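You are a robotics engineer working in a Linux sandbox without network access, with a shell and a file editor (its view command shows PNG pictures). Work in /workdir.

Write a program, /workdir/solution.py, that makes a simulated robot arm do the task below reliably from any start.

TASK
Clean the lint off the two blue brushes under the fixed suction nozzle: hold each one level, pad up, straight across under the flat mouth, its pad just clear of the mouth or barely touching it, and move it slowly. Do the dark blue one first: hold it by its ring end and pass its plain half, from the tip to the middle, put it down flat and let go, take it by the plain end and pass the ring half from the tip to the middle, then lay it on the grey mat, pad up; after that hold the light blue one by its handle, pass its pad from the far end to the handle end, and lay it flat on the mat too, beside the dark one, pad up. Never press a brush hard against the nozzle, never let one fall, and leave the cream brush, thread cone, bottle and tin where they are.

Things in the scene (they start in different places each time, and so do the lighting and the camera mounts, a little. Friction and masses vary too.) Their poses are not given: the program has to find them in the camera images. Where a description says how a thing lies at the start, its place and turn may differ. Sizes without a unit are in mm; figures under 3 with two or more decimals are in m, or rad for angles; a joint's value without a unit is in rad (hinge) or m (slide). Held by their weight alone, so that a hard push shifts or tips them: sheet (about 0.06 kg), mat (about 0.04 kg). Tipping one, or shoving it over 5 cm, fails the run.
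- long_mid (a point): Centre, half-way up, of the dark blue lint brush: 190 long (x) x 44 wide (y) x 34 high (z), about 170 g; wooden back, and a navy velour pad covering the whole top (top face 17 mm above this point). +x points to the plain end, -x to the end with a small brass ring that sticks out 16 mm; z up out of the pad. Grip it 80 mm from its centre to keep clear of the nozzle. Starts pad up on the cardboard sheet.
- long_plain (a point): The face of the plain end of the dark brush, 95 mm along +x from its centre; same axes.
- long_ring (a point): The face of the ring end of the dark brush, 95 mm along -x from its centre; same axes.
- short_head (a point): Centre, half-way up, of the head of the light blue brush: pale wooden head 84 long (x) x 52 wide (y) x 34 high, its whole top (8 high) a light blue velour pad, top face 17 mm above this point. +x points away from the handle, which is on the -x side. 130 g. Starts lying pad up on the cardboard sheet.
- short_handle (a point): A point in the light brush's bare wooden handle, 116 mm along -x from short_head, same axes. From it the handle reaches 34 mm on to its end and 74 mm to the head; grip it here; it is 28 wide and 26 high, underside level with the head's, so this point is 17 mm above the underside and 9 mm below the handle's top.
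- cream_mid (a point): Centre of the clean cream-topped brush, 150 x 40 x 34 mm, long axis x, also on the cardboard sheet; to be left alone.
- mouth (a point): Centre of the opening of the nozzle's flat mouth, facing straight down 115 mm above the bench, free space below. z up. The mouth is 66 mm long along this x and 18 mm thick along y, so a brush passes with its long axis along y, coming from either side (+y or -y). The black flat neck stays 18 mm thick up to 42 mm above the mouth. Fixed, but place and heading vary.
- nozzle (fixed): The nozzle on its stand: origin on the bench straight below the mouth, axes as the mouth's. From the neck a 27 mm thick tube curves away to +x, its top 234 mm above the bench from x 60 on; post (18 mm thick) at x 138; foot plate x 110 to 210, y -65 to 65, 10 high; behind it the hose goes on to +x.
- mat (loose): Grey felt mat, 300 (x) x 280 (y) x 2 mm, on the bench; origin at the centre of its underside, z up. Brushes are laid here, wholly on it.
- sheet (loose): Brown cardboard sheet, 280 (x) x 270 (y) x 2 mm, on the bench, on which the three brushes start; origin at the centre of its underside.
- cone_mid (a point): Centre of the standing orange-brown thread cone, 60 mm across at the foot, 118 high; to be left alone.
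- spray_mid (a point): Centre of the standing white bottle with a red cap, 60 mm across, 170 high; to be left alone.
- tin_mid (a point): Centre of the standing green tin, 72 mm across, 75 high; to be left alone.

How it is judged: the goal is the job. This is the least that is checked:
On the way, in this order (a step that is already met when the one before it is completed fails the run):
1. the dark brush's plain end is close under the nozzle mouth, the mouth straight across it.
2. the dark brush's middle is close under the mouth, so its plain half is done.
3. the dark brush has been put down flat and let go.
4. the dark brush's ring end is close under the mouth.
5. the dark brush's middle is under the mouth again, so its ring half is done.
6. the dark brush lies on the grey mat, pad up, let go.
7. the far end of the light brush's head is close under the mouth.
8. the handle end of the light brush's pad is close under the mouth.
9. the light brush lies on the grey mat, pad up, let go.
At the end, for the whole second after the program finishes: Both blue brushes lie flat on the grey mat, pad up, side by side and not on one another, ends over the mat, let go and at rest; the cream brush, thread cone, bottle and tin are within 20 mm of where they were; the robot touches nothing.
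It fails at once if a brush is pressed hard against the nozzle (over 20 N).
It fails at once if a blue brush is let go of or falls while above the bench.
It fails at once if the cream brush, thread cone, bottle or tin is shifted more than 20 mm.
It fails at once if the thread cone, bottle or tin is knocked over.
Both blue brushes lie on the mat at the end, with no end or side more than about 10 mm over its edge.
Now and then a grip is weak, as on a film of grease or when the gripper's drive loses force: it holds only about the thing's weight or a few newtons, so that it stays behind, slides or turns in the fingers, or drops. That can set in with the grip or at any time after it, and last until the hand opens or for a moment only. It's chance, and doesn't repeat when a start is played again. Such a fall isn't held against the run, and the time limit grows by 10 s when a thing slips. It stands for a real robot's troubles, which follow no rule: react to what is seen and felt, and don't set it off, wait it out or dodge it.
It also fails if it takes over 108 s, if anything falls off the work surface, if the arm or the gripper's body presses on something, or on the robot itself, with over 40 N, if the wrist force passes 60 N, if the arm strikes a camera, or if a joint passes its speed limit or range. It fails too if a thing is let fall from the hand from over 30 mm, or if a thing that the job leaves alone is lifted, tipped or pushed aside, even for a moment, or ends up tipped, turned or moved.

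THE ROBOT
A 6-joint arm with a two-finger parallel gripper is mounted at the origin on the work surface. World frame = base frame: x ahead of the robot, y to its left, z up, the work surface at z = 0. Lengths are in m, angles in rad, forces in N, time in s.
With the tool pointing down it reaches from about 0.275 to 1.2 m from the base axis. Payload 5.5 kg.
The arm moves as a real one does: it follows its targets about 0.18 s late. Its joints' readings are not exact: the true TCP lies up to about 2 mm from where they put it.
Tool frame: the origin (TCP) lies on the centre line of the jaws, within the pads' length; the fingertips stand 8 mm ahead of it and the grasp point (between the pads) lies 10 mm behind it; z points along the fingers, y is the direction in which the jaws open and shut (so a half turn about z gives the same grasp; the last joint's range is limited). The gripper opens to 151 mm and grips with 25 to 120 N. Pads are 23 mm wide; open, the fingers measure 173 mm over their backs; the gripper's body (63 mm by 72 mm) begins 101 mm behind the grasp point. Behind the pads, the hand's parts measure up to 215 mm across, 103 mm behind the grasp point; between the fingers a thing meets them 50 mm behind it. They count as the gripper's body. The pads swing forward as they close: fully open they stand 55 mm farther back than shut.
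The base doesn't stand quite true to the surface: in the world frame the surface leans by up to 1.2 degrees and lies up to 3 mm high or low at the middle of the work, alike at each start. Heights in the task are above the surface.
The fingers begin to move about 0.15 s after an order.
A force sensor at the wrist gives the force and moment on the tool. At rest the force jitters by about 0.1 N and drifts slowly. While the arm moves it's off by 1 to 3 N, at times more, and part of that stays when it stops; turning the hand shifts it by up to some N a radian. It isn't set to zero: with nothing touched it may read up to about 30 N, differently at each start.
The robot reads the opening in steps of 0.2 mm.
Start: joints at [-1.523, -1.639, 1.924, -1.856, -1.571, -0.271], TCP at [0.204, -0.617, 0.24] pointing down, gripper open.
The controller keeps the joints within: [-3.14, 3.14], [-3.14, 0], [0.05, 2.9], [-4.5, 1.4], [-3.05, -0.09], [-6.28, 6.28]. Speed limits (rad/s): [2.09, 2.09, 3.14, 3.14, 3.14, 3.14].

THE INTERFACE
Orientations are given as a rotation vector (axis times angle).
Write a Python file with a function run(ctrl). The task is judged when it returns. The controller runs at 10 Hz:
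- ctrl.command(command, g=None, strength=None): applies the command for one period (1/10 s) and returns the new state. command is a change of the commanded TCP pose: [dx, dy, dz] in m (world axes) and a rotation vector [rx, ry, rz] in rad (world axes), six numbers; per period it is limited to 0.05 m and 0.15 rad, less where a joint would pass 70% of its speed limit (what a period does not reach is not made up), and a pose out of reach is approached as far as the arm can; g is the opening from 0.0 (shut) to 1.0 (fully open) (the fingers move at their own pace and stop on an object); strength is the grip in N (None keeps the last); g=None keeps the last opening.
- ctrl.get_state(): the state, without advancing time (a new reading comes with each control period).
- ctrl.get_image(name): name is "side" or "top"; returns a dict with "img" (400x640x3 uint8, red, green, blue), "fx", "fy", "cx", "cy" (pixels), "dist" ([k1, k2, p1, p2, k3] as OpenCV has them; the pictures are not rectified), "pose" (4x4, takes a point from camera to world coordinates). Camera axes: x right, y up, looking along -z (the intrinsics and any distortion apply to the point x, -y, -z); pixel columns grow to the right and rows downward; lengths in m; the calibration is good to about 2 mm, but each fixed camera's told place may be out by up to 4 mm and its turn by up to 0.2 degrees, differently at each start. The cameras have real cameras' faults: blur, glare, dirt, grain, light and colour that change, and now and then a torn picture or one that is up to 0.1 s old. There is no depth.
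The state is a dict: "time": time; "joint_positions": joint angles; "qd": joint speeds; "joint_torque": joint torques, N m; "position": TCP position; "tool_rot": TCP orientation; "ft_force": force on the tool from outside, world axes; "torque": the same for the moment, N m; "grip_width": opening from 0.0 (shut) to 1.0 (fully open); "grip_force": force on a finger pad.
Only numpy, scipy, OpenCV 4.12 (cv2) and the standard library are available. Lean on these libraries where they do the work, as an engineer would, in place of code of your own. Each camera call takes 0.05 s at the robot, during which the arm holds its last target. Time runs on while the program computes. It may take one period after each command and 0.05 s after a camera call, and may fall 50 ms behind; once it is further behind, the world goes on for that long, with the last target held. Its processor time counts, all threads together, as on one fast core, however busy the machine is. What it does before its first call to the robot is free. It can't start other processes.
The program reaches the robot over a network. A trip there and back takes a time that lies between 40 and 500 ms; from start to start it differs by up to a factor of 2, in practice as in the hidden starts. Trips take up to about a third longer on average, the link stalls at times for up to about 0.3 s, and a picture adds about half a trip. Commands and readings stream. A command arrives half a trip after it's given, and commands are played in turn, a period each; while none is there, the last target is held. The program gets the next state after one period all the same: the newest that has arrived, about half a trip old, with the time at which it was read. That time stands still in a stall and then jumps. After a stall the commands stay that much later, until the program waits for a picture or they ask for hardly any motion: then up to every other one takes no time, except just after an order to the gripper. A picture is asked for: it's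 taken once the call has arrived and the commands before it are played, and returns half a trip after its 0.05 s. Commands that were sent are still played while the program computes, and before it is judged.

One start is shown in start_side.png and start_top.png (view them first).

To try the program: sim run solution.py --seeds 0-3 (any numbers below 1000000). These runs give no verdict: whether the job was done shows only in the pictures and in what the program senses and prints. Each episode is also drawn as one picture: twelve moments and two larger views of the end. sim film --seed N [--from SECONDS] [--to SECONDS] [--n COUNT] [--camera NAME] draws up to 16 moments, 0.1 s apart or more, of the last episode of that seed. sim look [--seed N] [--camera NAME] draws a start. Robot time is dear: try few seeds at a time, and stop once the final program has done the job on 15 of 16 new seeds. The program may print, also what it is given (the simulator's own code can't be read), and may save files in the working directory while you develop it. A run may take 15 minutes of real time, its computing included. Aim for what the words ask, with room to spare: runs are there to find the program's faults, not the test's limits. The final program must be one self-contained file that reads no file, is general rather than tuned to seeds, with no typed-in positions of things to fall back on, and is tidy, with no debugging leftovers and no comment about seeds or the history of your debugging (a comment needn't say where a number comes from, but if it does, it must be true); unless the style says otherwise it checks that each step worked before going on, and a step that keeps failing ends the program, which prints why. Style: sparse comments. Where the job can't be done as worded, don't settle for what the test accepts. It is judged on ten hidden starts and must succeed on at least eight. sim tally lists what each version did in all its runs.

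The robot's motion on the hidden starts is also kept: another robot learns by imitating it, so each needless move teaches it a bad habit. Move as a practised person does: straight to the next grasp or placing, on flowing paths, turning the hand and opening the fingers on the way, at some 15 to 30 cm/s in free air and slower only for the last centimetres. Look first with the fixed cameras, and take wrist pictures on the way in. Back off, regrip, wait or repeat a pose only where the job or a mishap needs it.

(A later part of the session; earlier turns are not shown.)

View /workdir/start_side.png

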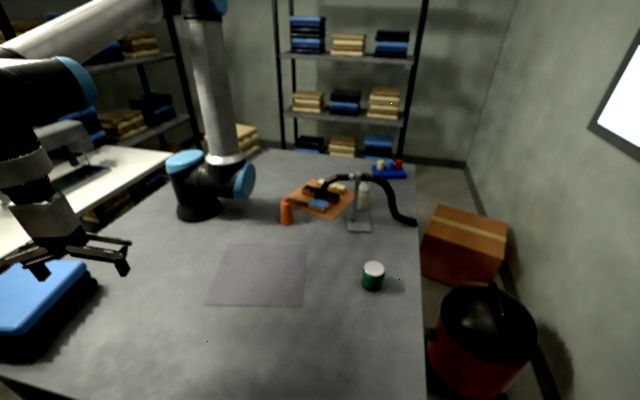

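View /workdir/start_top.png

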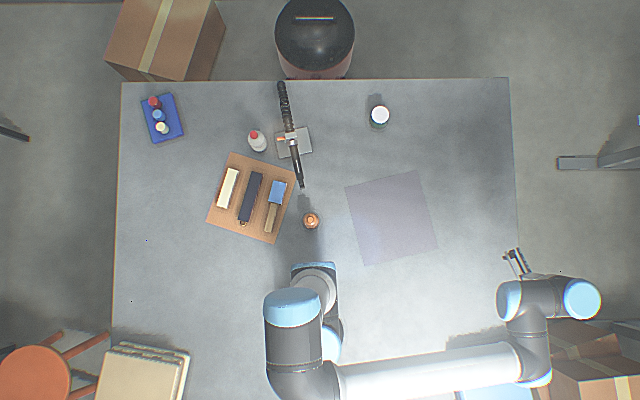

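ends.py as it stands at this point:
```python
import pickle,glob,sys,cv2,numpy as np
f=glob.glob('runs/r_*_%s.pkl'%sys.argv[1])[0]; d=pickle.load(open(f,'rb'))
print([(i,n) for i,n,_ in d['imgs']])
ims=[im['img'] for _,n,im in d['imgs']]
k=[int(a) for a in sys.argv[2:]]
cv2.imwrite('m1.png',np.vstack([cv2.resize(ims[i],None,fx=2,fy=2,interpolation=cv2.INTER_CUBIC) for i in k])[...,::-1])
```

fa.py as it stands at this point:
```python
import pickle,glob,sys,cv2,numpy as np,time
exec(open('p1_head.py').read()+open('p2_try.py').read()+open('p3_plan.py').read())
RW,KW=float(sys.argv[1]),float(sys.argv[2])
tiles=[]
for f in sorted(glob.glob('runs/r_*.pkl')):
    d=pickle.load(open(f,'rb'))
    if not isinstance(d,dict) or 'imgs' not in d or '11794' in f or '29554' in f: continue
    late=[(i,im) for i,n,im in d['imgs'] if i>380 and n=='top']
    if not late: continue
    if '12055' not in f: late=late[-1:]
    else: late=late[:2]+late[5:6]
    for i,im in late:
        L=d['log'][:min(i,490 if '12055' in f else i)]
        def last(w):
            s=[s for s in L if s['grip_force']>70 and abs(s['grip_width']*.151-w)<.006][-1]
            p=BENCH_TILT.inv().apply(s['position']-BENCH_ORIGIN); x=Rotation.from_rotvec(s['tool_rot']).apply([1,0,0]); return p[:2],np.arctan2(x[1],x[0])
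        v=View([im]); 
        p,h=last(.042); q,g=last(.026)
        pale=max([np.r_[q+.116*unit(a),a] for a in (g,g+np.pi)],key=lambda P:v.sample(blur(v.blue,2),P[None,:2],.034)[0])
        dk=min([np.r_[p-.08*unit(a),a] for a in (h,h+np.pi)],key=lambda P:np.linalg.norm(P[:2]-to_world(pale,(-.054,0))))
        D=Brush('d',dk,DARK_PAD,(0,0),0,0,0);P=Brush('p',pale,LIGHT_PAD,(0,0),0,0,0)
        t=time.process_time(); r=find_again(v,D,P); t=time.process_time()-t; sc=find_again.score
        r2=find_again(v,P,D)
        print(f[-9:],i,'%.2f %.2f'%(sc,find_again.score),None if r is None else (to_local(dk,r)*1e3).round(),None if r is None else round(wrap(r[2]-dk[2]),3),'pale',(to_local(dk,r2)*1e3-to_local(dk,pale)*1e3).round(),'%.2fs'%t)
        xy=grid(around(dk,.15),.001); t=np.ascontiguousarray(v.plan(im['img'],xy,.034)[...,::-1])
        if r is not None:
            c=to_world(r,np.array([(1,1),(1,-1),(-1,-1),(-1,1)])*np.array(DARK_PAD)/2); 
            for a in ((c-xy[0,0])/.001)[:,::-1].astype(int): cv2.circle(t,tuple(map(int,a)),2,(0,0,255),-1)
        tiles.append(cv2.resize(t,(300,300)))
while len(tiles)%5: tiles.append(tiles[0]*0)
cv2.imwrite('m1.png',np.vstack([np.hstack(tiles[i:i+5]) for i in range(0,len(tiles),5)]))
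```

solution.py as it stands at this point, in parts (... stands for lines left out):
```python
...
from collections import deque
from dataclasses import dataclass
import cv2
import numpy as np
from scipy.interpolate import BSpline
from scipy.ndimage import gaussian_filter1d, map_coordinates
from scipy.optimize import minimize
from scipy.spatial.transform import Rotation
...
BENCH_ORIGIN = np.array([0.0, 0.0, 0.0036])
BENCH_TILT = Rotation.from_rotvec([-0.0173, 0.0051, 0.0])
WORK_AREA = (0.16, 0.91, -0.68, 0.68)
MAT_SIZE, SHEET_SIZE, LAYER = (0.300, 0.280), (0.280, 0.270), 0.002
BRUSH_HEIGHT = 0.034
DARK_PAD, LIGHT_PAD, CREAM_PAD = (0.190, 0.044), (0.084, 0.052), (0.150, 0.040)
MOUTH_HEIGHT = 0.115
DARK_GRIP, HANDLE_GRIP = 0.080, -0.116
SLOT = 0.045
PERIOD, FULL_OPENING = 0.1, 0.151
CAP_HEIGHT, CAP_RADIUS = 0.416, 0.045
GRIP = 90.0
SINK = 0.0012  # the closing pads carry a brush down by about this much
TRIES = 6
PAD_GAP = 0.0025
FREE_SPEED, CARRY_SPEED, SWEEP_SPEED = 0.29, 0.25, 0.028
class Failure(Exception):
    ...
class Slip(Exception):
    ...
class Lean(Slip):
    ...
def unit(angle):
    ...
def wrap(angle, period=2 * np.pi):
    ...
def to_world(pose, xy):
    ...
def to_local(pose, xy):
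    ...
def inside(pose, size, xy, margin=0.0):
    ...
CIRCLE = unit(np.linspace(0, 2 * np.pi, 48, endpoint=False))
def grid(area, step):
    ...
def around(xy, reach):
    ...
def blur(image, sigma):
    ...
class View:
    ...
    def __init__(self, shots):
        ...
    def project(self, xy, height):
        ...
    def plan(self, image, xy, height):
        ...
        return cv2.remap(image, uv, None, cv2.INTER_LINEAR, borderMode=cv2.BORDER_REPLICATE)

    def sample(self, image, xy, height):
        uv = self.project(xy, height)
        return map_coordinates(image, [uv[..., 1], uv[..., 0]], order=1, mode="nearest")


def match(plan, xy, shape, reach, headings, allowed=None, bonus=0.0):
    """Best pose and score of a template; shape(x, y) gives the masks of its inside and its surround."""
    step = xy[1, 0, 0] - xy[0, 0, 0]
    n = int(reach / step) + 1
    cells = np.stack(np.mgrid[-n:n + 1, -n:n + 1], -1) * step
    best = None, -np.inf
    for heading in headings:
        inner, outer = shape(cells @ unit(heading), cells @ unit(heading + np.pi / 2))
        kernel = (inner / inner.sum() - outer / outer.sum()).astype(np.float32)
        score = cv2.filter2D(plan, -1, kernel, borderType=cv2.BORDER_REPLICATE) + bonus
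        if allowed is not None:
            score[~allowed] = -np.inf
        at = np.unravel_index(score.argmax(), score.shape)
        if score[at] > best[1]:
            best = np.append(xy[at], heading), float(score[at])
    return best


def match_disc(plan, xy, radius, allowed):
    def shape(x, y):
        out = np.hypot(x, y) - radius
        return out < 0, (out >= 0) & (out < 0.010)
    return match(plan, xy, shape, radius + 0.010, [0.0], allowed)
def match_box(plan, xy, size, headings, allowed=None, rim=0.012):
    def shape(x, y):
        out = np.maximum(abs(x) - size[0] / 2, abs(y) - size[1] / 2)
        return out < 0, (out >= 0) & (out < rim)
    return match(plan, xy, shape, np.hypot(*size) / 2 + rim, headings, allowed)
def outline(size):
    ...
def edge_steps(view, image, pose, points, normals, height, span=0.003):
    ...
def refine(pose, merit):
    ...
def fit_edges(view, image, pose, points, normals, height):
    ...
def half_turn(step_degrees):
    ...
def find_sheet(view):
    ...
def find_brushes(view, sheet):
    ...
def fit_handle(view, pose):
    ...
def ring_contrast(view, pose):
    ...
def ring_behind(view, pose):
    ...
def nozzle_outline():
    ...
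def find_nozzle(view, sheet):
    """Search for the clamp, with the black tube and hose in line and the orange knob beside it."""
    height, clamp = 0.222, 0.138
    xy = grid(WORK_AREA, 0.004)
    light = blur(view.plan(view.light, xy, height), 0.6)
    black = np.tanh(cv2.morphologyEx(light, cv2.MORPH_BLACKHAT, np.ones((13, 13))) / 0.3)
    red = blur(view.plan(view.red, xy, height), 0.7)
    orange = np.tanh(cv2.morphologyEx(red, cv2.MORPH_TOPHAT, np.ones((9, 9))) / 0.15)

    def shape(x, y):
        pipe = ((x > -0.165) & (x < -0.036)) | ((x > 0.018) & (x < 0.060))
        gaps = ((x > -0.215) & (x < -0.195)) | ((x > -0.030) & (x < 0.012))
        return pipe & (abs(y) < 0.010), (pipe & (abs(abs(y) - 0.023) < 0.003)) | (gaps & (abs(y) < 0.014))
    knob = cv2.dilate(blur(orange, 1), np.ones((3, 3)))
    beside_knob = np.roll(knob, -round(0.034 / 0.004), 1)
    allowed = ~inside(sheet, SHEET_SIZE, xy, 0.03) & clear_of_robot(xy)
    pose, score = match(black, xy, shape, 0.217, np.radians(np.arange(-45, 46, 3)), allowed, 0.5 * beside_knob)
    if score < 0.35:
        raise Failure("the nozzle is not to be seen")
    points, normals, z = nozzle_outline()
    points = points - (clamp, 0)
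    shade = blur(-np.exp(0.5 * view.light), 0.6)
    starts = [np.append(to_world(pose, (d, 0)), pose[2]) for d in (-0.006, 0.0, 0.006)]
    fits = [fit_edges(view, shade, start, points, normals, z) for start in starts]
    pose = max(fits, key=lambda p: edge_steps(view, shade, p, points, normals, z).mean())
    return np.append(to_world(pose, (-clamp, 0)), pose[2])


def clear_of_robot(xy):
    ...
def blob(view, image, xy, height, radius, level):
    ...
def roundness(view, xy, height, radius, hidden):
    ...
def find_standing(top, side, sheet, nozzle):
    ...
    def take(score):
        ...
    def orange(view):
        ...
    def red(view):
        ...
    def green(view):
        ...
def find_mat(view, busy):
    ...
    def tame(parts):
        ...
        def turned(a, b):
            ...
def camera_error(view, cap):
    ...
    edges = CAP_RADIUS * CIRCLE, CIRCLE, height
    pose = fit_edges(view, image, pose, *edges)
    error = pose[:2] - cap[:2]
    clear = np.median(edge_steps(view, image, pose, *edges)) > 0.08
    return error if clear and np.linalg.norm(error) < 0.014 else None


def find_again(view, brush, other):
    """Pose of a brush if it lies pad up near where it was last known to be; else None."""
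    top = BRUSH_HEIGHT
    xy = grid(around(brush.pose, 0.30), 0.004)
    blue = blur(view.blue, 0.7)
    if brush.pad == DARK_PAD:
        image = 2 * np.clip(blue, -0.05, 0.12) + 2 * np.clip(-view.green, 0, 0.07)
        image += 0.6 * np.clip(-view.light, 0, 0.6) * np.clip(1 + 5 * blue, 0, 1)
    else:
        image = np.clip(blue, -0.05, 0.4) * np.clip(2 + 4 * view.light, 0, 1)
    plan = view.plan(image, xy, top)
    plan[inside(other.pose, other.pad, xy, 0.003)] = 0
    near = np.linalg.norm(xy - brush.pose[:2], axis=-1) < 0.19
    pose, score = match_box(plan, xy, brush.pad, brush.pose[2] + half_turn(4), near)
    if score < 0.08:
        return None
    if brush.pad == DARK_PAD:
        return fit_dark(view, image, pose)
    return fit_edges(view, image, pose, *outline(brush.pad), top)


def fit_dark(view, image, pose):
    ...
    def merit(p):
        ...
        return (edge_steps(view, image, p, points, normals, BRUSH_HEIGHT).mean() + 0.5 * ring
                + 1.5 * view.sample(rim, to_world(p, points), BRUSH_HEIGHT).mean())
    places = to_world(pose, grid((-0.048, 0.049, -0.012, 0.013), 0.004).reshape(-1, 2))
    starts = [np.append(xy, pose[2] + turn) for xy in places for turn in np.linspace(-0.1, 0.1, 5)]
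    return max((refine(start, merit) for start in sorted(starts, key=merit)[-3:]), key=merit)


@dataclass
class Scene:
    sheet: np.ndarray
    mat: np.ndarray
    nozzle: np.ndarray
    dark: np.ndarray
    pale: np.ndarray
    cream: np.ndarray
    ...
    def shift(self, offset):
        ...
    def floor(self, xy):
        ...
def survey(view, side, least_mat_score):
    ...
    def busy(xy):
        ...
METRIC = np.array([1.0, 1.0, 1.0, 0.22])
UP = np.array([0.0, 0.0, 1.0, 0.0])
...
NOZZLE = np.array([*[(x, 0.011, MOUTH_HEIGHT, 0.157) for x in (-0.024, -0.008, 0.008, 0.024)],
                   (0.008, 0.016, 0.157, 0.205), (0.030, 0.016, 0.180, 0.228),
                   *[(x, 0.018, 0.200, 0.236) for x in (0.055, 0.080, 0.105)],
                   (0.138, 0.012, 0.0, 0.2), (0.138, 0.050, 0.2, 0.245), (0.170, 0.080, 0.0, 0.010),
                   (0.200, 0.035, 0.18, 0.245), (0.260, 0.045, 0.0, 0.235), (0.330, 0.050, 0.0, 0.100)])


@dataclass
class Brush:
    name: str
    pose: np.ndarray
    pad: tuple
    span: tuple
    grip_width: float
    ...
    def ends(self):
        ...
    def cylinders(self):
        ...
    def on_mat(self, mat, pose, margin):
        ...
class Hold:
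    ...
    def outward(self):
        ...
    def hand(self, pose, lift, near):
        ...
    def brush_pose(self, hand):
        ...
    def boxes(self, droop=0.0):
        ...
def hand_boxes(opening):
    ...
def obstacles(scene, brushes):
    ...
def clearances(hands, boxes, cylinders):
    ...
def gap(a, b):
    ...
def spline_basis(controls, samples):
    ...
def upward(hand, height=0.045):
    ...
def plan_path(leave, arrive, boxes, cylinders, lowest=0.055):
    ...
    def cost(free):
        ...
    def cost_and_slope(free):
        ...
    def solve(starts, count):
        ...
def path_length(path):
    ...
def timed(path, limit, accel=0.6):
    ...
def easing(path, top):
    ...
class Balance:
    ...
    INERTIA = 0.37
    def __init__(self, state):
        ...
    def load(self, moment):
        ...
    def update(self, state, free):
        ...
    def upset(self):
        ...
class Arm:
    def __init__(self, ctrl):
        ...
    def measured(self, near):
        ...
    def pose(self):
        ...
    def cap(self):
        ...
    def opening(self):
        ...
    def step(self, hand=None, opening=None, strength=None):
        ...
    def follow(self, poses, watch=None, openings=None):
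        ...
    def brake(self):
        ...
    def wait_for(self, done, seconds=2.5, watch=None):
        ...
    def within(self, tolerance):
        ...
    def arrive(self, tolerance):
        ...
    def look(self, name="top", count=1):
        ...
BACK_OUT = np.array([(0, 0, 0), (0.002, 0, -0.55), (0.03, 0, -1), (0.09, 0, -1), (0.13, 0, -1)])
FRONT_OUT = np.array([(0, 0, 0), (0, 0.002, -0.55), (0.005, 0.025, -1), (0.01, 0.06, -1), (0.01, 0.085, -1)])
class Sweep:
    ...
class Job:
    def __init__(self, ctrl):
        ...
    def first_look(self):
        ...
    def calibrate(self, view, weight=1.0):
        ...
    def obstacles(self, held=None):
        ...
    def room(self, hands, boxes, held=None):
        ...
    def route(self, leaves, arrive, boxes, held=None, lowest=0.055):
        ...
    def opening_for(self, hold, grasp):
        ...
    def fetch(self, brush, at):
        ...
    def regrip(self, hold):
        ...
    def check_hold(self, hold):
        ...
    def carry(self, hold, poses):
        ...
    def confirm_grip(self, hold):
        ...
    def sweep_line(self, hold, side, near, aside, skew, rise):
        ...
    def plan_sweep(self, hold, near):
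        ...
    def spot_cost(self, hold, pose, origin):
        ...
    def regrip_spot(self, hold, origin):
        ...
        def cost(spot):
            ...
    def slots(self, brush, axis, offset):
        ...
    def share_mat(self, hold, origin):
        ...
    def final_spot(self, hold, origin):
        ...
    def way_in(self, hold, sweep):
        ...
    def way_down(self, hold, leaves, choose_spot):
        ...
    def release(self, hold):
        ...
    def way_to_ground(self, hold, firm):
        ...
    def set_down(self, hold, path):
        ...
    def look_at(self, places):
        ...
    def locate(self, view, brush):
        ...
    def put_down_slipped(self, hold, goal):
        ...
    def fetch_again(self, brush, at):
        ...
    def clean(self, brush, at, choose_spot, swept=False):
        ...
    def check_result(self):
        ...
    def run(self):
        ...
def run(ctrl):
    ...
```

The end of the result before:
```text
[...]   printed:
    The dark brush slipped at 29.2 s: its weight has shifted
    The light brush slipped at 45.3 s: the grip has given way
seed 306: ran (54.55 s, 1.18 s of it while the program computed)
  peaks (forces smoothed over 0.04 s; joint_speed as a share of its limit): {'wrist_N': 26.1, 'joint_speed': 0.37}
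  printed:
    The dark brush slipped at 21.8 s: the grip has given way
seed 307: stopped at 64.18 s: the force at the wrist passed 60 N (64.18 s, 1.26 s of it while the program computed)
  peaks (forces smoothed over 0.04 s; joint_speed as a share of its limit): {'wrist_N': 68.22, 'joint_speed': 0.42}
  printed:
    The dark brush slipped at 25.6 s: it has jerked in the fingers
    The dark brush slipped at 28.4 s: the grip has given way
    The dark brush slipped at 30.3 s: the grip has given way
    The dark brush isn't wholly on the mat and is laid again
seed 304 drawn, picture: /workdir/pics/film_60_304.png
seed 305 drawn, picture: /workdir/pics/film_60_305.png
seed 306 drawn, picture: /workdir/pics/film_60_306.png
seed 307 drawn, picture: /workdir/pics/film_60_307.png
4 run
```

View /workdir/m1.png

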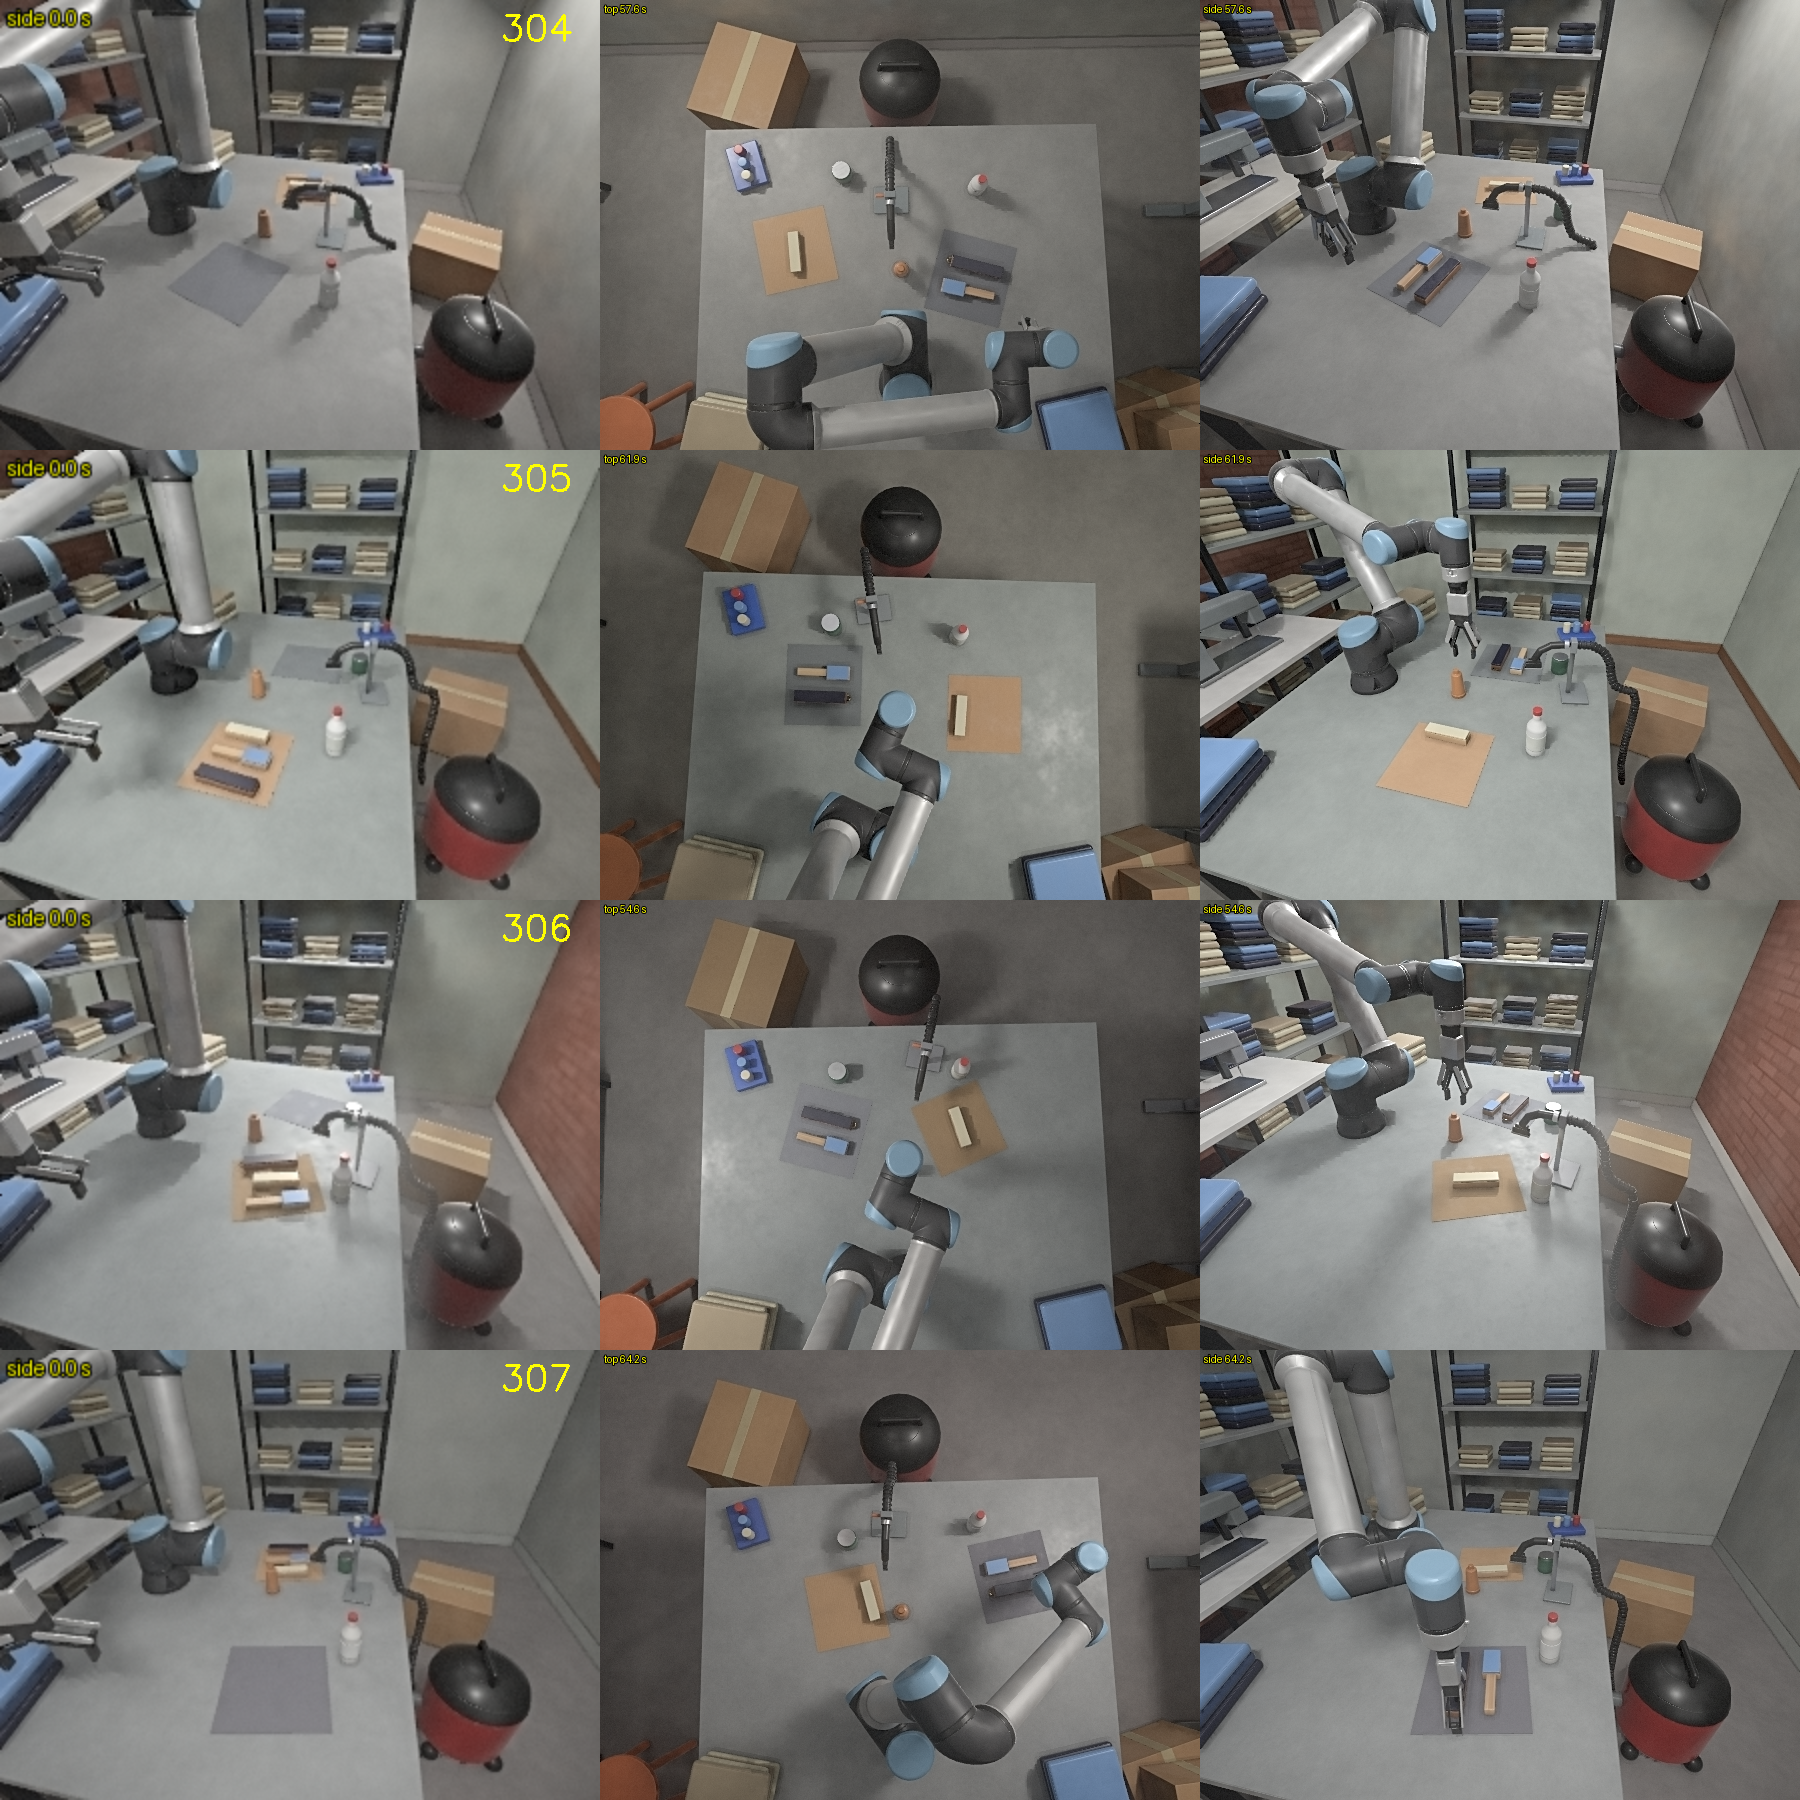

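```bash
cd /workdir; sim film --seed 307 --from 55 --to 64.1 --n 8 --camera top; sim film --seed 307 --from 24.5 --to 33 --n 16 --camera side
```

```text
picture: /workdir/pics/part_1_307.png
picture: /workdir/pics/part_2_307.png
```

View /workdir/pics/part_1_307.png

View /workdir/pics/part_2_307.png

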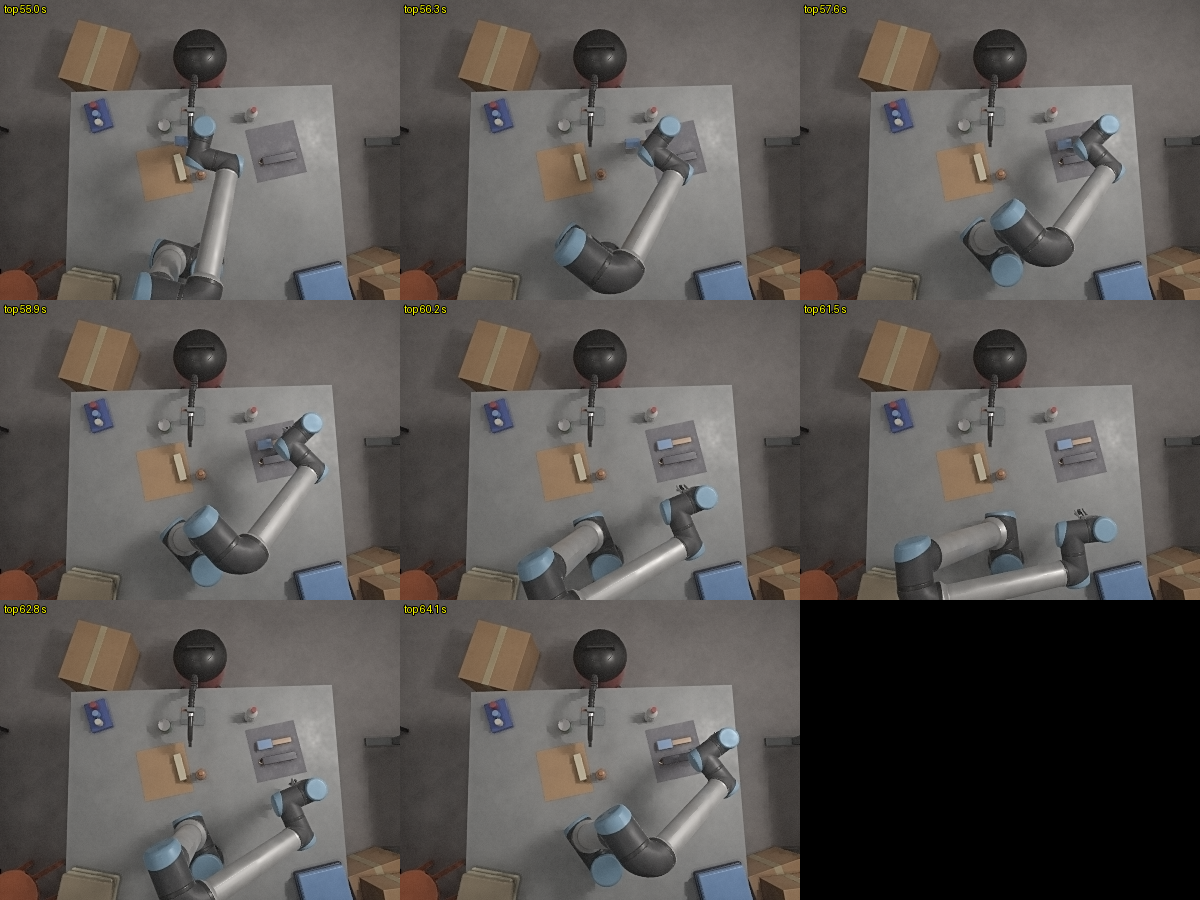

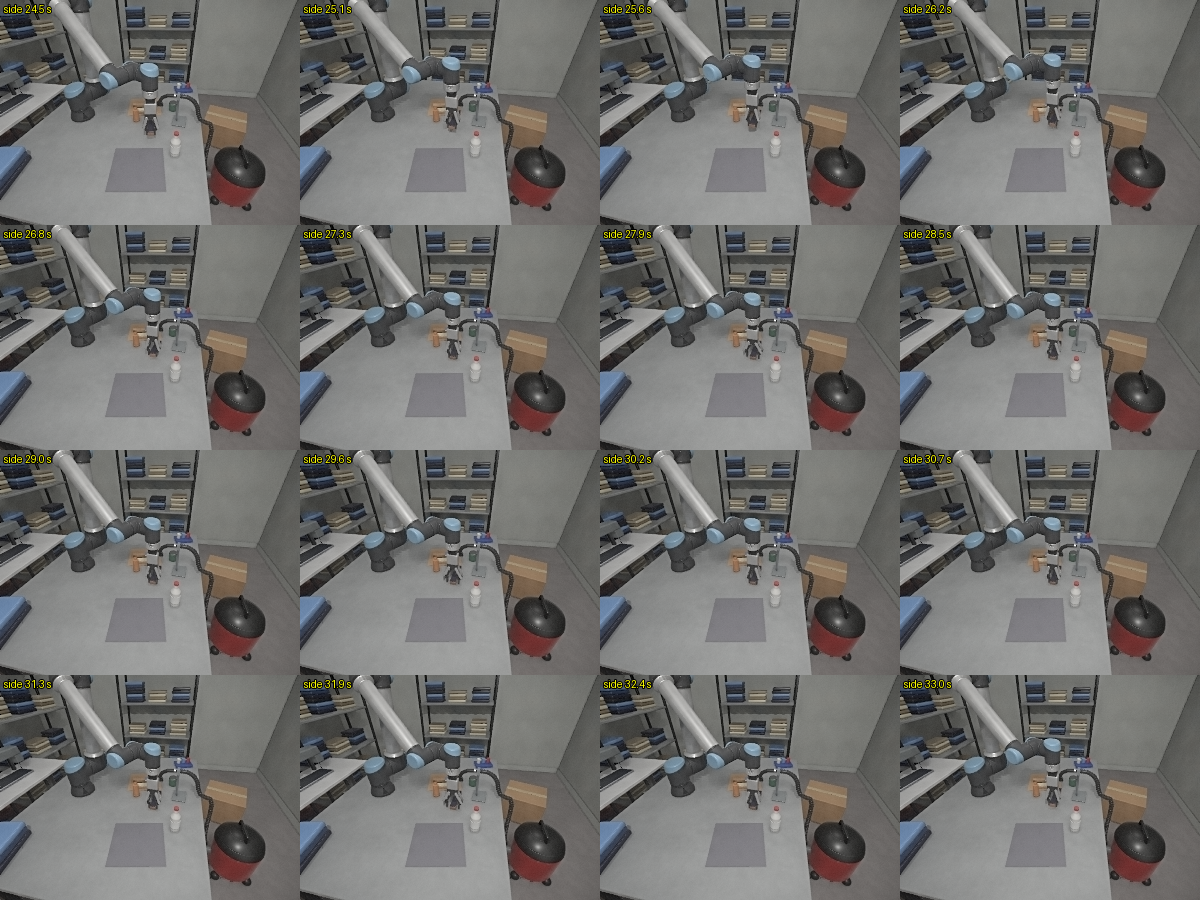

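```bash
cd /workdir; cat solution.py harness.py > dev2.py; cat >> dev2.py <<'E'

def _chk(self):
    self.look_at(np.vstack([self.dark.ends(), self.pale.ends()])); self.arm.look('side'); self.arm.look('top',3)
Job.check_result=_chk
E
sim run dev2.py --seeds 307 | tee o.txt; P=$(grep -o '_[0-9]*.pkl' o.txt | tr -d '_.pkl'); python3 ends.py $P -5 -4
```

View /workdir/m1.png

```text
seed 307: ran (56.77 s, 1.0 s of it while the program computed)
  peaks (forces smoothed over 0.04 s; joint_speed as a share of its limit): {'wrist_N': 29.53, 'joint_speed': 0.42}
  printed:
    log /workdir/runs/r_1799219476_22064.pkl
    The dark brush slipped at 22.4 s: the grip has given way
seed 307 drawn, picture: /workdir/pics/film_61_307.png
1 run
[(0, 'top'), (0, 'top'), (0, 'top'), (0, 'side'), (50, 'top'), (194, 'top'), (514, 'top'), (514, 'side'), (514, 'top'), (514, 'top'), (514, 'top')]
```

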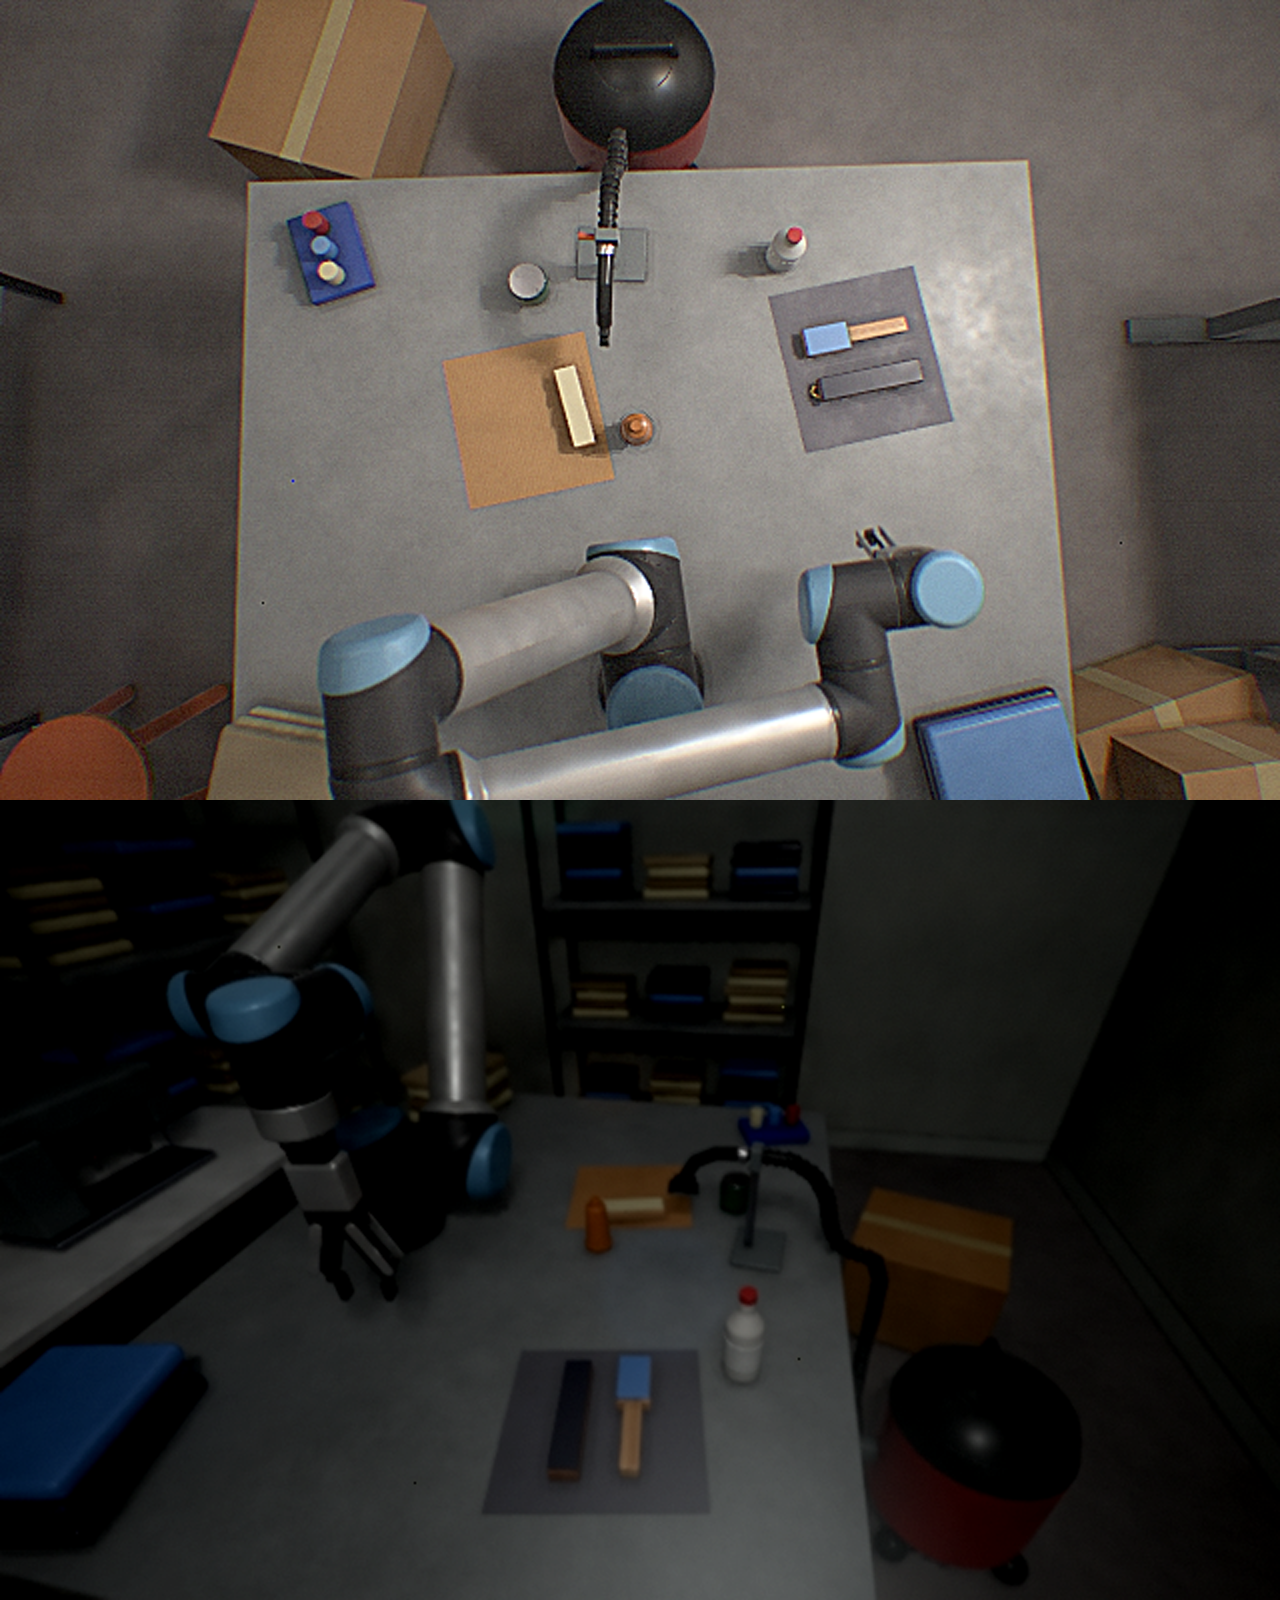

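```bash
cd /workdir; cp solution.py sol_v1.py; python3 - <<'E'
s=open('solution.py').read()
def rep(a,b,n=1):
    global s
    assert s.count(a)==n,(a,s.count(a)); s=s.replace(a,b)
rep('''def match(plan, xy, shape, reach, headings, allowed=None, bonus=0.0):
    """Best pose and score of a template; shape(x, y) gives the masks of its inside and its surround."""
''','''def match(plans, xy, shape, reach, headings, allowed=None, bonus=0.0):
    """Best pose and score of a template; shape(x, y) gives, for each plan, where it should be high and where low."""
''')
rep('''        inner, outer = shape(cells @ unit(heading), cells @ unit(heading + np.pi / 2))
        kernel = (inner / inner.sum() - outer / outer.sum()).astype(np.float32)
        score = cv2.filter2D(plan, -1, kernel, borderType=cv2.BORDER_REPLICATE) + bonus
''','''        score = bonus
        for plan, (high, low) in zip(plans, shape(cells @ unit(heading), cells @ unit(heading + np.pi / 2))):
            kernel = (high / high.sum() - low / low.sum()).astype(np.float32)
            score = score + cv2.filter2D(plan, -1, kernel, borderType=cv2.BORDER_REPLICATE)
''')
rep('''        return out < 0, (out >= 0) & (out < 0.010)
    return match(plan,''','''        return [(out < 0, (out >= 0) & (out < 0.010))]
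    return match([plan],''')
rep('''        return out < 0, (out >= 0) & (out < rim)
    return match(plan,''','''        return [(out < 0, (out >= 0) & (out < rim))]
    return match([plan],''')
rep('''        return pipe & (abs(y) < 0.010), (pipe & (abs(abs(y) - 0.023) < 0.003)) | (gaps & (abs(y) < 0.014))''',
'''        return [(pipe & (abs(y) < 0.010), (pipe & (abs(abs(y) - 0.023) < 0.003)) | (gaps & (abs(y) < 0.014)))]''')
rep("match(black,","match([black],")
old=s[s.index('def find_again'):s.index('@dataclass\nclass Scene')]
new='''def find_pale_again(view, xy, headings, allowed):
    image = np.clip(blur(view.blue, 0.7), -0.05, 0.4) * np.clip(2 + 4 * view.light, 0, 1)
    pose, score = match_box(view.plan(image, xy, BRUSH_HEIGHT), xy, LIGHT_PAD, headings, allowed)
    return fit_edges(view, image, pose, *outline(LIGHT_PAD), BRUSH_HEIGHT), score


def find_dark_again(view, xy, headings, allowed):
    """Under glare the dark pad is as grey as the mat; then its thin dark rim and the brass ring place it."""
    blue = blur(view.blue, 0.7)
    fill = 2 * np.clip(blue, -0.05, 0.12) + 2 * np.clip(-view.green, 0, 0.07)
    fill += 0.6 * np.clip(-view.light, 0, 0.6) * np.clip(1 + 5 * blue, 0, 1)
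    rim = KW * blur(np.clip(cv2.morphologyEx(view.light, cv2.MORPH_BLACKHAT, np.ones((3, 3))), 0, KC), 0.6)
    brass = RW * np.clip(blur(view.blue, 3) - blur(view.blue, 1), 0, 0.1)
    ring = -0.102

    def shape(x, y):
        out = np.maximum(abs(x) - DARK_PAD[0] / 2, abs(y) - DARK_PAD[1] / 2)
        return [(out < 0, (out >= 0) & (out < 0.012)), (np.exp(-(out / 0.003) ** 2), out < -0.006),
                (np.hypot(x - ring, y) < 0.007, out < -0.006)]
    pose, score = match([view.plan(image, xy, BRUSH_HEIGHT) for image in (fill, rim, brass)], xy, shape, 0.115,
                        headings, allowed)
    points, normals = outline(DARK_PAD)

    def merit(p):
        return (edge_steps(view, fill, p, points, normals, BRUSH_HEIGHT).mean()
                + view.sample(rim, to_world(p, points), BRUSH_HEIGHT).mean()
                + view.sample(brass, to_world(p, [(ring, 0.0)]), BRUSH_HEIGHT / 2)[0])
    starts = [np.append(to_world(pose, (d, 0)), pose[2]) for d in (-0.012, 0.0, 0.012)]
    return max((refine(start, merit) for start in starts), key=merit), score


def find_again(view, brush, other, reach):
    """Pose of a brush that lies pad up within reach of where it was last known to be, and the match's score."""
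    xy = grid(around(brush.pose, reach + 0.12), 0.004)
    allowed = (np.linalg.norm(xy - brush.pose[:2], axis=-1) < reach) & ~inside(other.pose, other.pad, xy, 0.015)
    turns = half_turn(3)
    find = find_dark_again if brush.pad == DARK_PAD else find_pale_again
    return find(view, xy, brush.pose[2] + turns[abs(turns) < 10 * reach], allowed)


'''
s=s.replace(old,new)
open('try.py','w').write(s)
E
cat > fa.py <<'E'
import pickle,glob,sys,cv2,numpy as np,time
exec(open('try.py').read())
RW,KW,KC=map(float,sys.argv[1:4])
tiles=[]
for f in sorted(glob.glob('runs/r_*.pkl')):
    d=pickle.load(open(f,'rb'))
    if not isinstance(d,dict) or 'imgs' not in d or '11794' in f or '29554' in f: continue
    late=[(i,im) for i,n,im in d['imgs'] if i>380 and n=='top']
    if not late: continue
    late=late[:2] if '12055' in f else late[-2:] if '22064' in f else late[-1:]
    for i,im in late:
        L=d['log'][:min(i,490 if '12055' in f else i)]
        def last(w):
            s=[s for s in L if s['grip_force']>70 and abs(s['grip_width']*.151-w)<.006][-1]
            p=BENCH_TILT.inv().apply(s['position']-BENCH_ORIGIN); x=Rotation.from_rotvec(s['tool_rot']).apply([1,0,0]); return p[:2],np.arctan2(x[1],x[0])
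        v=View([im]); 
        p,h=last(.042); q,g=last(.026)
        pale=max([np.r_[q+.116*unit(a),a] for a in (g,g+np.pi)],key=lambda P:v.sample(blur(v.blue,2),P[None,:2],.034)[0])
        dk=min([np.r_[p-.08*unit(a),a] for a in (h,h+np.pi)],key=lambda P:np.linalg.norm(P[:2]-to_world(pale,(-.054,0))))
        D=Brush('d',dk,DARK_PAD,(0,0),0,0,0);P=Brush('p',pale,LIGHT_PAD,(0,0),0,0,0)
        t=time.process_time(); r,sc=find_again(v,D,P,.19); t=time.process_time()-t
        r2,sp=find_again(v,P,D,.19)
        xy=grid(around(dk,.31),.004); al=(np.linalg.norm(xy-dk[:2],axis=-1)<.19)&~inside(pale,LIGHT_PAD,xy,.015)&~inside(dk,(.16,.03),xy)
        fp,fs=find_dark_again(v,xy,dk[2]+half_turn(3),al)
        al=(np.linalg.norm(xy-pale[:2],axis=-1)<.19)&~inside(dk,DARK_PAD,xy,.015)&~inside(pale,(.14,.1),xy)
        _,ps=find_pale_again(v,xy,dk[2]+half_turn(3),al)
        print(f[-9:],i,'dark %.2f false %.2f'%(sc,fs),(to_local(dk,fp)*1e3).round(),(to_local(dk,r)*1e3).round(),round(wrap(r[2]-dk[2]),3),'pale %.2f %.2f'%(sp,ps),(to_local(dk,r2)*1e3-to_local(dk,pale)*1e3).round(),'%.2fs'%t)
E
export OMP_NUM_THREADS=1; python3 fa.py 0.5 1.5 0.2 > a1 & python3 fa.py 1 2.5 0.15 >a2; wait; cat a1; echo; cat a2
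```

```text
16900.pkl 476 dark 0.31 false 0.22 [ 51. -53.] [4. 3.] -0.008 pale 0.34 0.04 [ 4. -3.] 0.51s
16902.pkl 473 dark 0.51 false 0.21 [ 1. -2.] [ 1. -2.] -0.009 pale 0.34 0.03 [ 4. -5.] 0.52s
21049.pkl 466 dark 0.39 false 0.19 [-1. -0.] [-0. -0.] 0.005 pale 0.19 0.08 [-1.  0.] 0.53s
21052.pkl 567 dark 0.50 false 0.24 [-3.  2.] [-0.  2.] -0.005 pale 0.33 0.15 [-3.  5.] 0.51s
21054.pkl 654 dark 0.39 false 0.19 [ 33. -59.] [-2. -3.] 0.001 pale 0.17 0.04 [ -4. -10.] 0.53s
21056.pkl 662 dark 0.33 false 0.21 [-1. -4.] [-1. -4.] -0.009 pale 0.18 0.11 [ 2. -4.] 0.56s
23006.pkl 485 dark 0.34 false 0.18 [-66.  -4.] [-4. -3.] -0.002 pale 0.32 0.03 [-5. -2.] 0.51s
23604.pkl 726 dark 0.42 false 0.19 [35. 55.] [-6.  4.] -0.009 pale 0.30 0.05 [-6.  2.] 0.54s
27826.pkl 514 dark 0.25 false 0.16 [ 81. -20.] [ 6. -2.] -0.042 pale 0.33 0.06 [ 5. -9.] 0.50s
27830.pkl 474 dark 0.34 false 0.15 [-6.  3.] [-6.  3.] 0.006 pale 0.32 0.04 [-10.   5.] 0.49s
27831.pkl 485 dark 0.52 false 0.29 [  8. -15.] [ 9. -4.] 0.01 pale 0.27 0.13 [9. 0.] 0.52s
27834.pkl 475 dark 0.37 false 0.31 [28. 51.] [ 3. -2.] 0.007 pale 0.34 0.04 [-1.  3.] 0.55s
29499.pkl 472 dark 0.50 false 0.22 [-2. -5.] [-2. -5.] 0.005 pale 0.33 0.06 [-4. -7.] 0.55s
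29572.pkl 503 dark 0.29 false 0.18 [-1. -1.] [-1. -1.] 0.005 pale 0.32 0.23 [-4. -0.] 0.49s
30293.pkl 561 dark 0.42 false 0.20 [8. 2.] [8. 2.] -0.016 pale 0.34 0.04 [ 8. -5.] 0.56s
10163.pkl 467 dark 0.41 false 0.19 [81. 17.] [ 5. -6.] -0.008 pale 0.23 0.04 [ 14. -10.] 0.52s
11082.pkl 465 dark 0.39 false 0.20 [ 73. -27.] [-2. -6.] 0.004 pale 0.32 0.02 [-2. -4.] 0.53s
12055.pkl 490 dark 0.17 false 0.12 [94. 19.] [-0.  5.] -0.016 pale 0.11 0.03 [-0.  3.] 0.54s
12055.pkl 552 dark 0.17 false 0.12 [95. 19.] [-0.  5.] -0.02 pale 0.19 0.04 [-0.  3.] 0.51s
22064.pkl 514 dark 0.16 false 0.15 [-17.  33.] [-8.  6.] -0.004 pale 0.30 0.05 [-7.  6.] 0.53s
22064.pkl 514 dark 0.15 false 0.15 [-134.   -6.] [-9.  6.] -0.005 pale 0.33 0.05 [-10.   6.] 0.51s

16900.pkl 476 dark 0.34 false 0.26 [ 51. -53.] [4. 3.] -0.008 pale 0.34 0.04 [ 4. -3.] 0.53s
16902.pkl 473 dark 0.57 false 0.26 [-1. 20.] [ 1. -2.] -0.018 pale 0.34 0.03 [ 4. -5.] 0.53s
21049.pkl 466 dark 0.47 false 0.23 [-1. -0.] [-1. -0.] 0.004 pale 0.19 0.08 [-1.  0.] 0.56s
21052.pkl 567 dark 0.55 false 0.24 [-4.  2.] [-4.  2.] -0.0 pale 0.33 0.15 [-3.  5.] 0.52s
21054.pkl 654 dark 0.43 false 0.24 [ 57. -18.] [-2. -3.] 0.003 pale 0.17 0.04 [ -4. -10.] 0.54s
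21056.pkl 662 dark 0.36 false 0.23 [-1. -4.] [-1. -4.] -0.008 pale 0.18 0.11 [ 2. -4.] 0.54s
23006.pkl 485 dark 0.39 false 0.23 [-87.  -2.] [-4. -4.] -0.001 pale 0.32 0.03 [-5. -2.] 0.52s
23604.pkl 726 dark 0.46 false 0.24 [35. 56.] [-7.  4.] -0.003 pale 0.30 0.05 [-6.  2.] 0.53s
27826.pkl 514 dark 0.28 false 0.21 [101. -21.] [ 6. -3.] -0.043 pale 0.33 0.06 [ 5. -9.] 0.52s
27830.pkl 474 dark 0.41 false 0.19 [-15.  36.] [-6.  3.] 0.007 pale 0.32 0.04 [-10.   5.] 0.52s
27831.pkl 485 dark 0.59 false 0.33 [ 9. -4.] [ 9. -4.] 0.01 pale 0.27 0.13 [9. 0.] 0.54s
27834.pkl 475 dark 0.42 false 0.35 [28. 53.] [-9. -2.] 0.006 pale 0.34 0.04 [-1.  3.] 0.56s
29499.pkl 472 dark 0.55 false 0.24 [ 35. -59.] [-2. -5.] 0.004 pale 0.33 0.06 [-4. -7.] 0.54s
29572.pkl 503 dark 0.35 false 0.22 [-1. -1.] [-1. -1.] 0.005 pale 0.32 0.23 [-4. -0.] 0.51s
30293.pkl 561 dark 0.46 false 0.25 [ 0. 34.] [8. 3.] -0.02 pale 0.34 0.04 [ 8. -5.] 0.54s
10163.pkl 467 dark 0.46 false 0.22 [81. 17.] [ 5. -6.] -0.013 pale 0.23 0.04 [ 14. -10.] 0.52s
11082.pkl 465 dark 0.43 false 0.25 [ 73. -27.] [-2. -6.] 0.004 pale 0.32 0.02 [-2. -4.] 0.55s
12055.pkl 490 dark 0.23 false 0.16 [94. 19.] [-3.  5.] 0.001 pale 0.11 0.03 [-0.  3.] 0.53s
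12055.pkl 552 dark 0.23 false 0.17 [95. 19.] [-1.  4.] 0.008 pale 0.19 0.04 [-0.  3.] 0.51s
22064.pkl 514 dark 0.24 false 0.19 [-17.  33.] [-8.  5.] -0.006 pale 0.30 0.05 [-7.  6.] 0.52s
22064.pkl 514 dark 0.24 false 0.19 [-19.  35.] [-9.  5.] -0.006 pale 0.33 0.05 [-10.   6.] 0.52s
```

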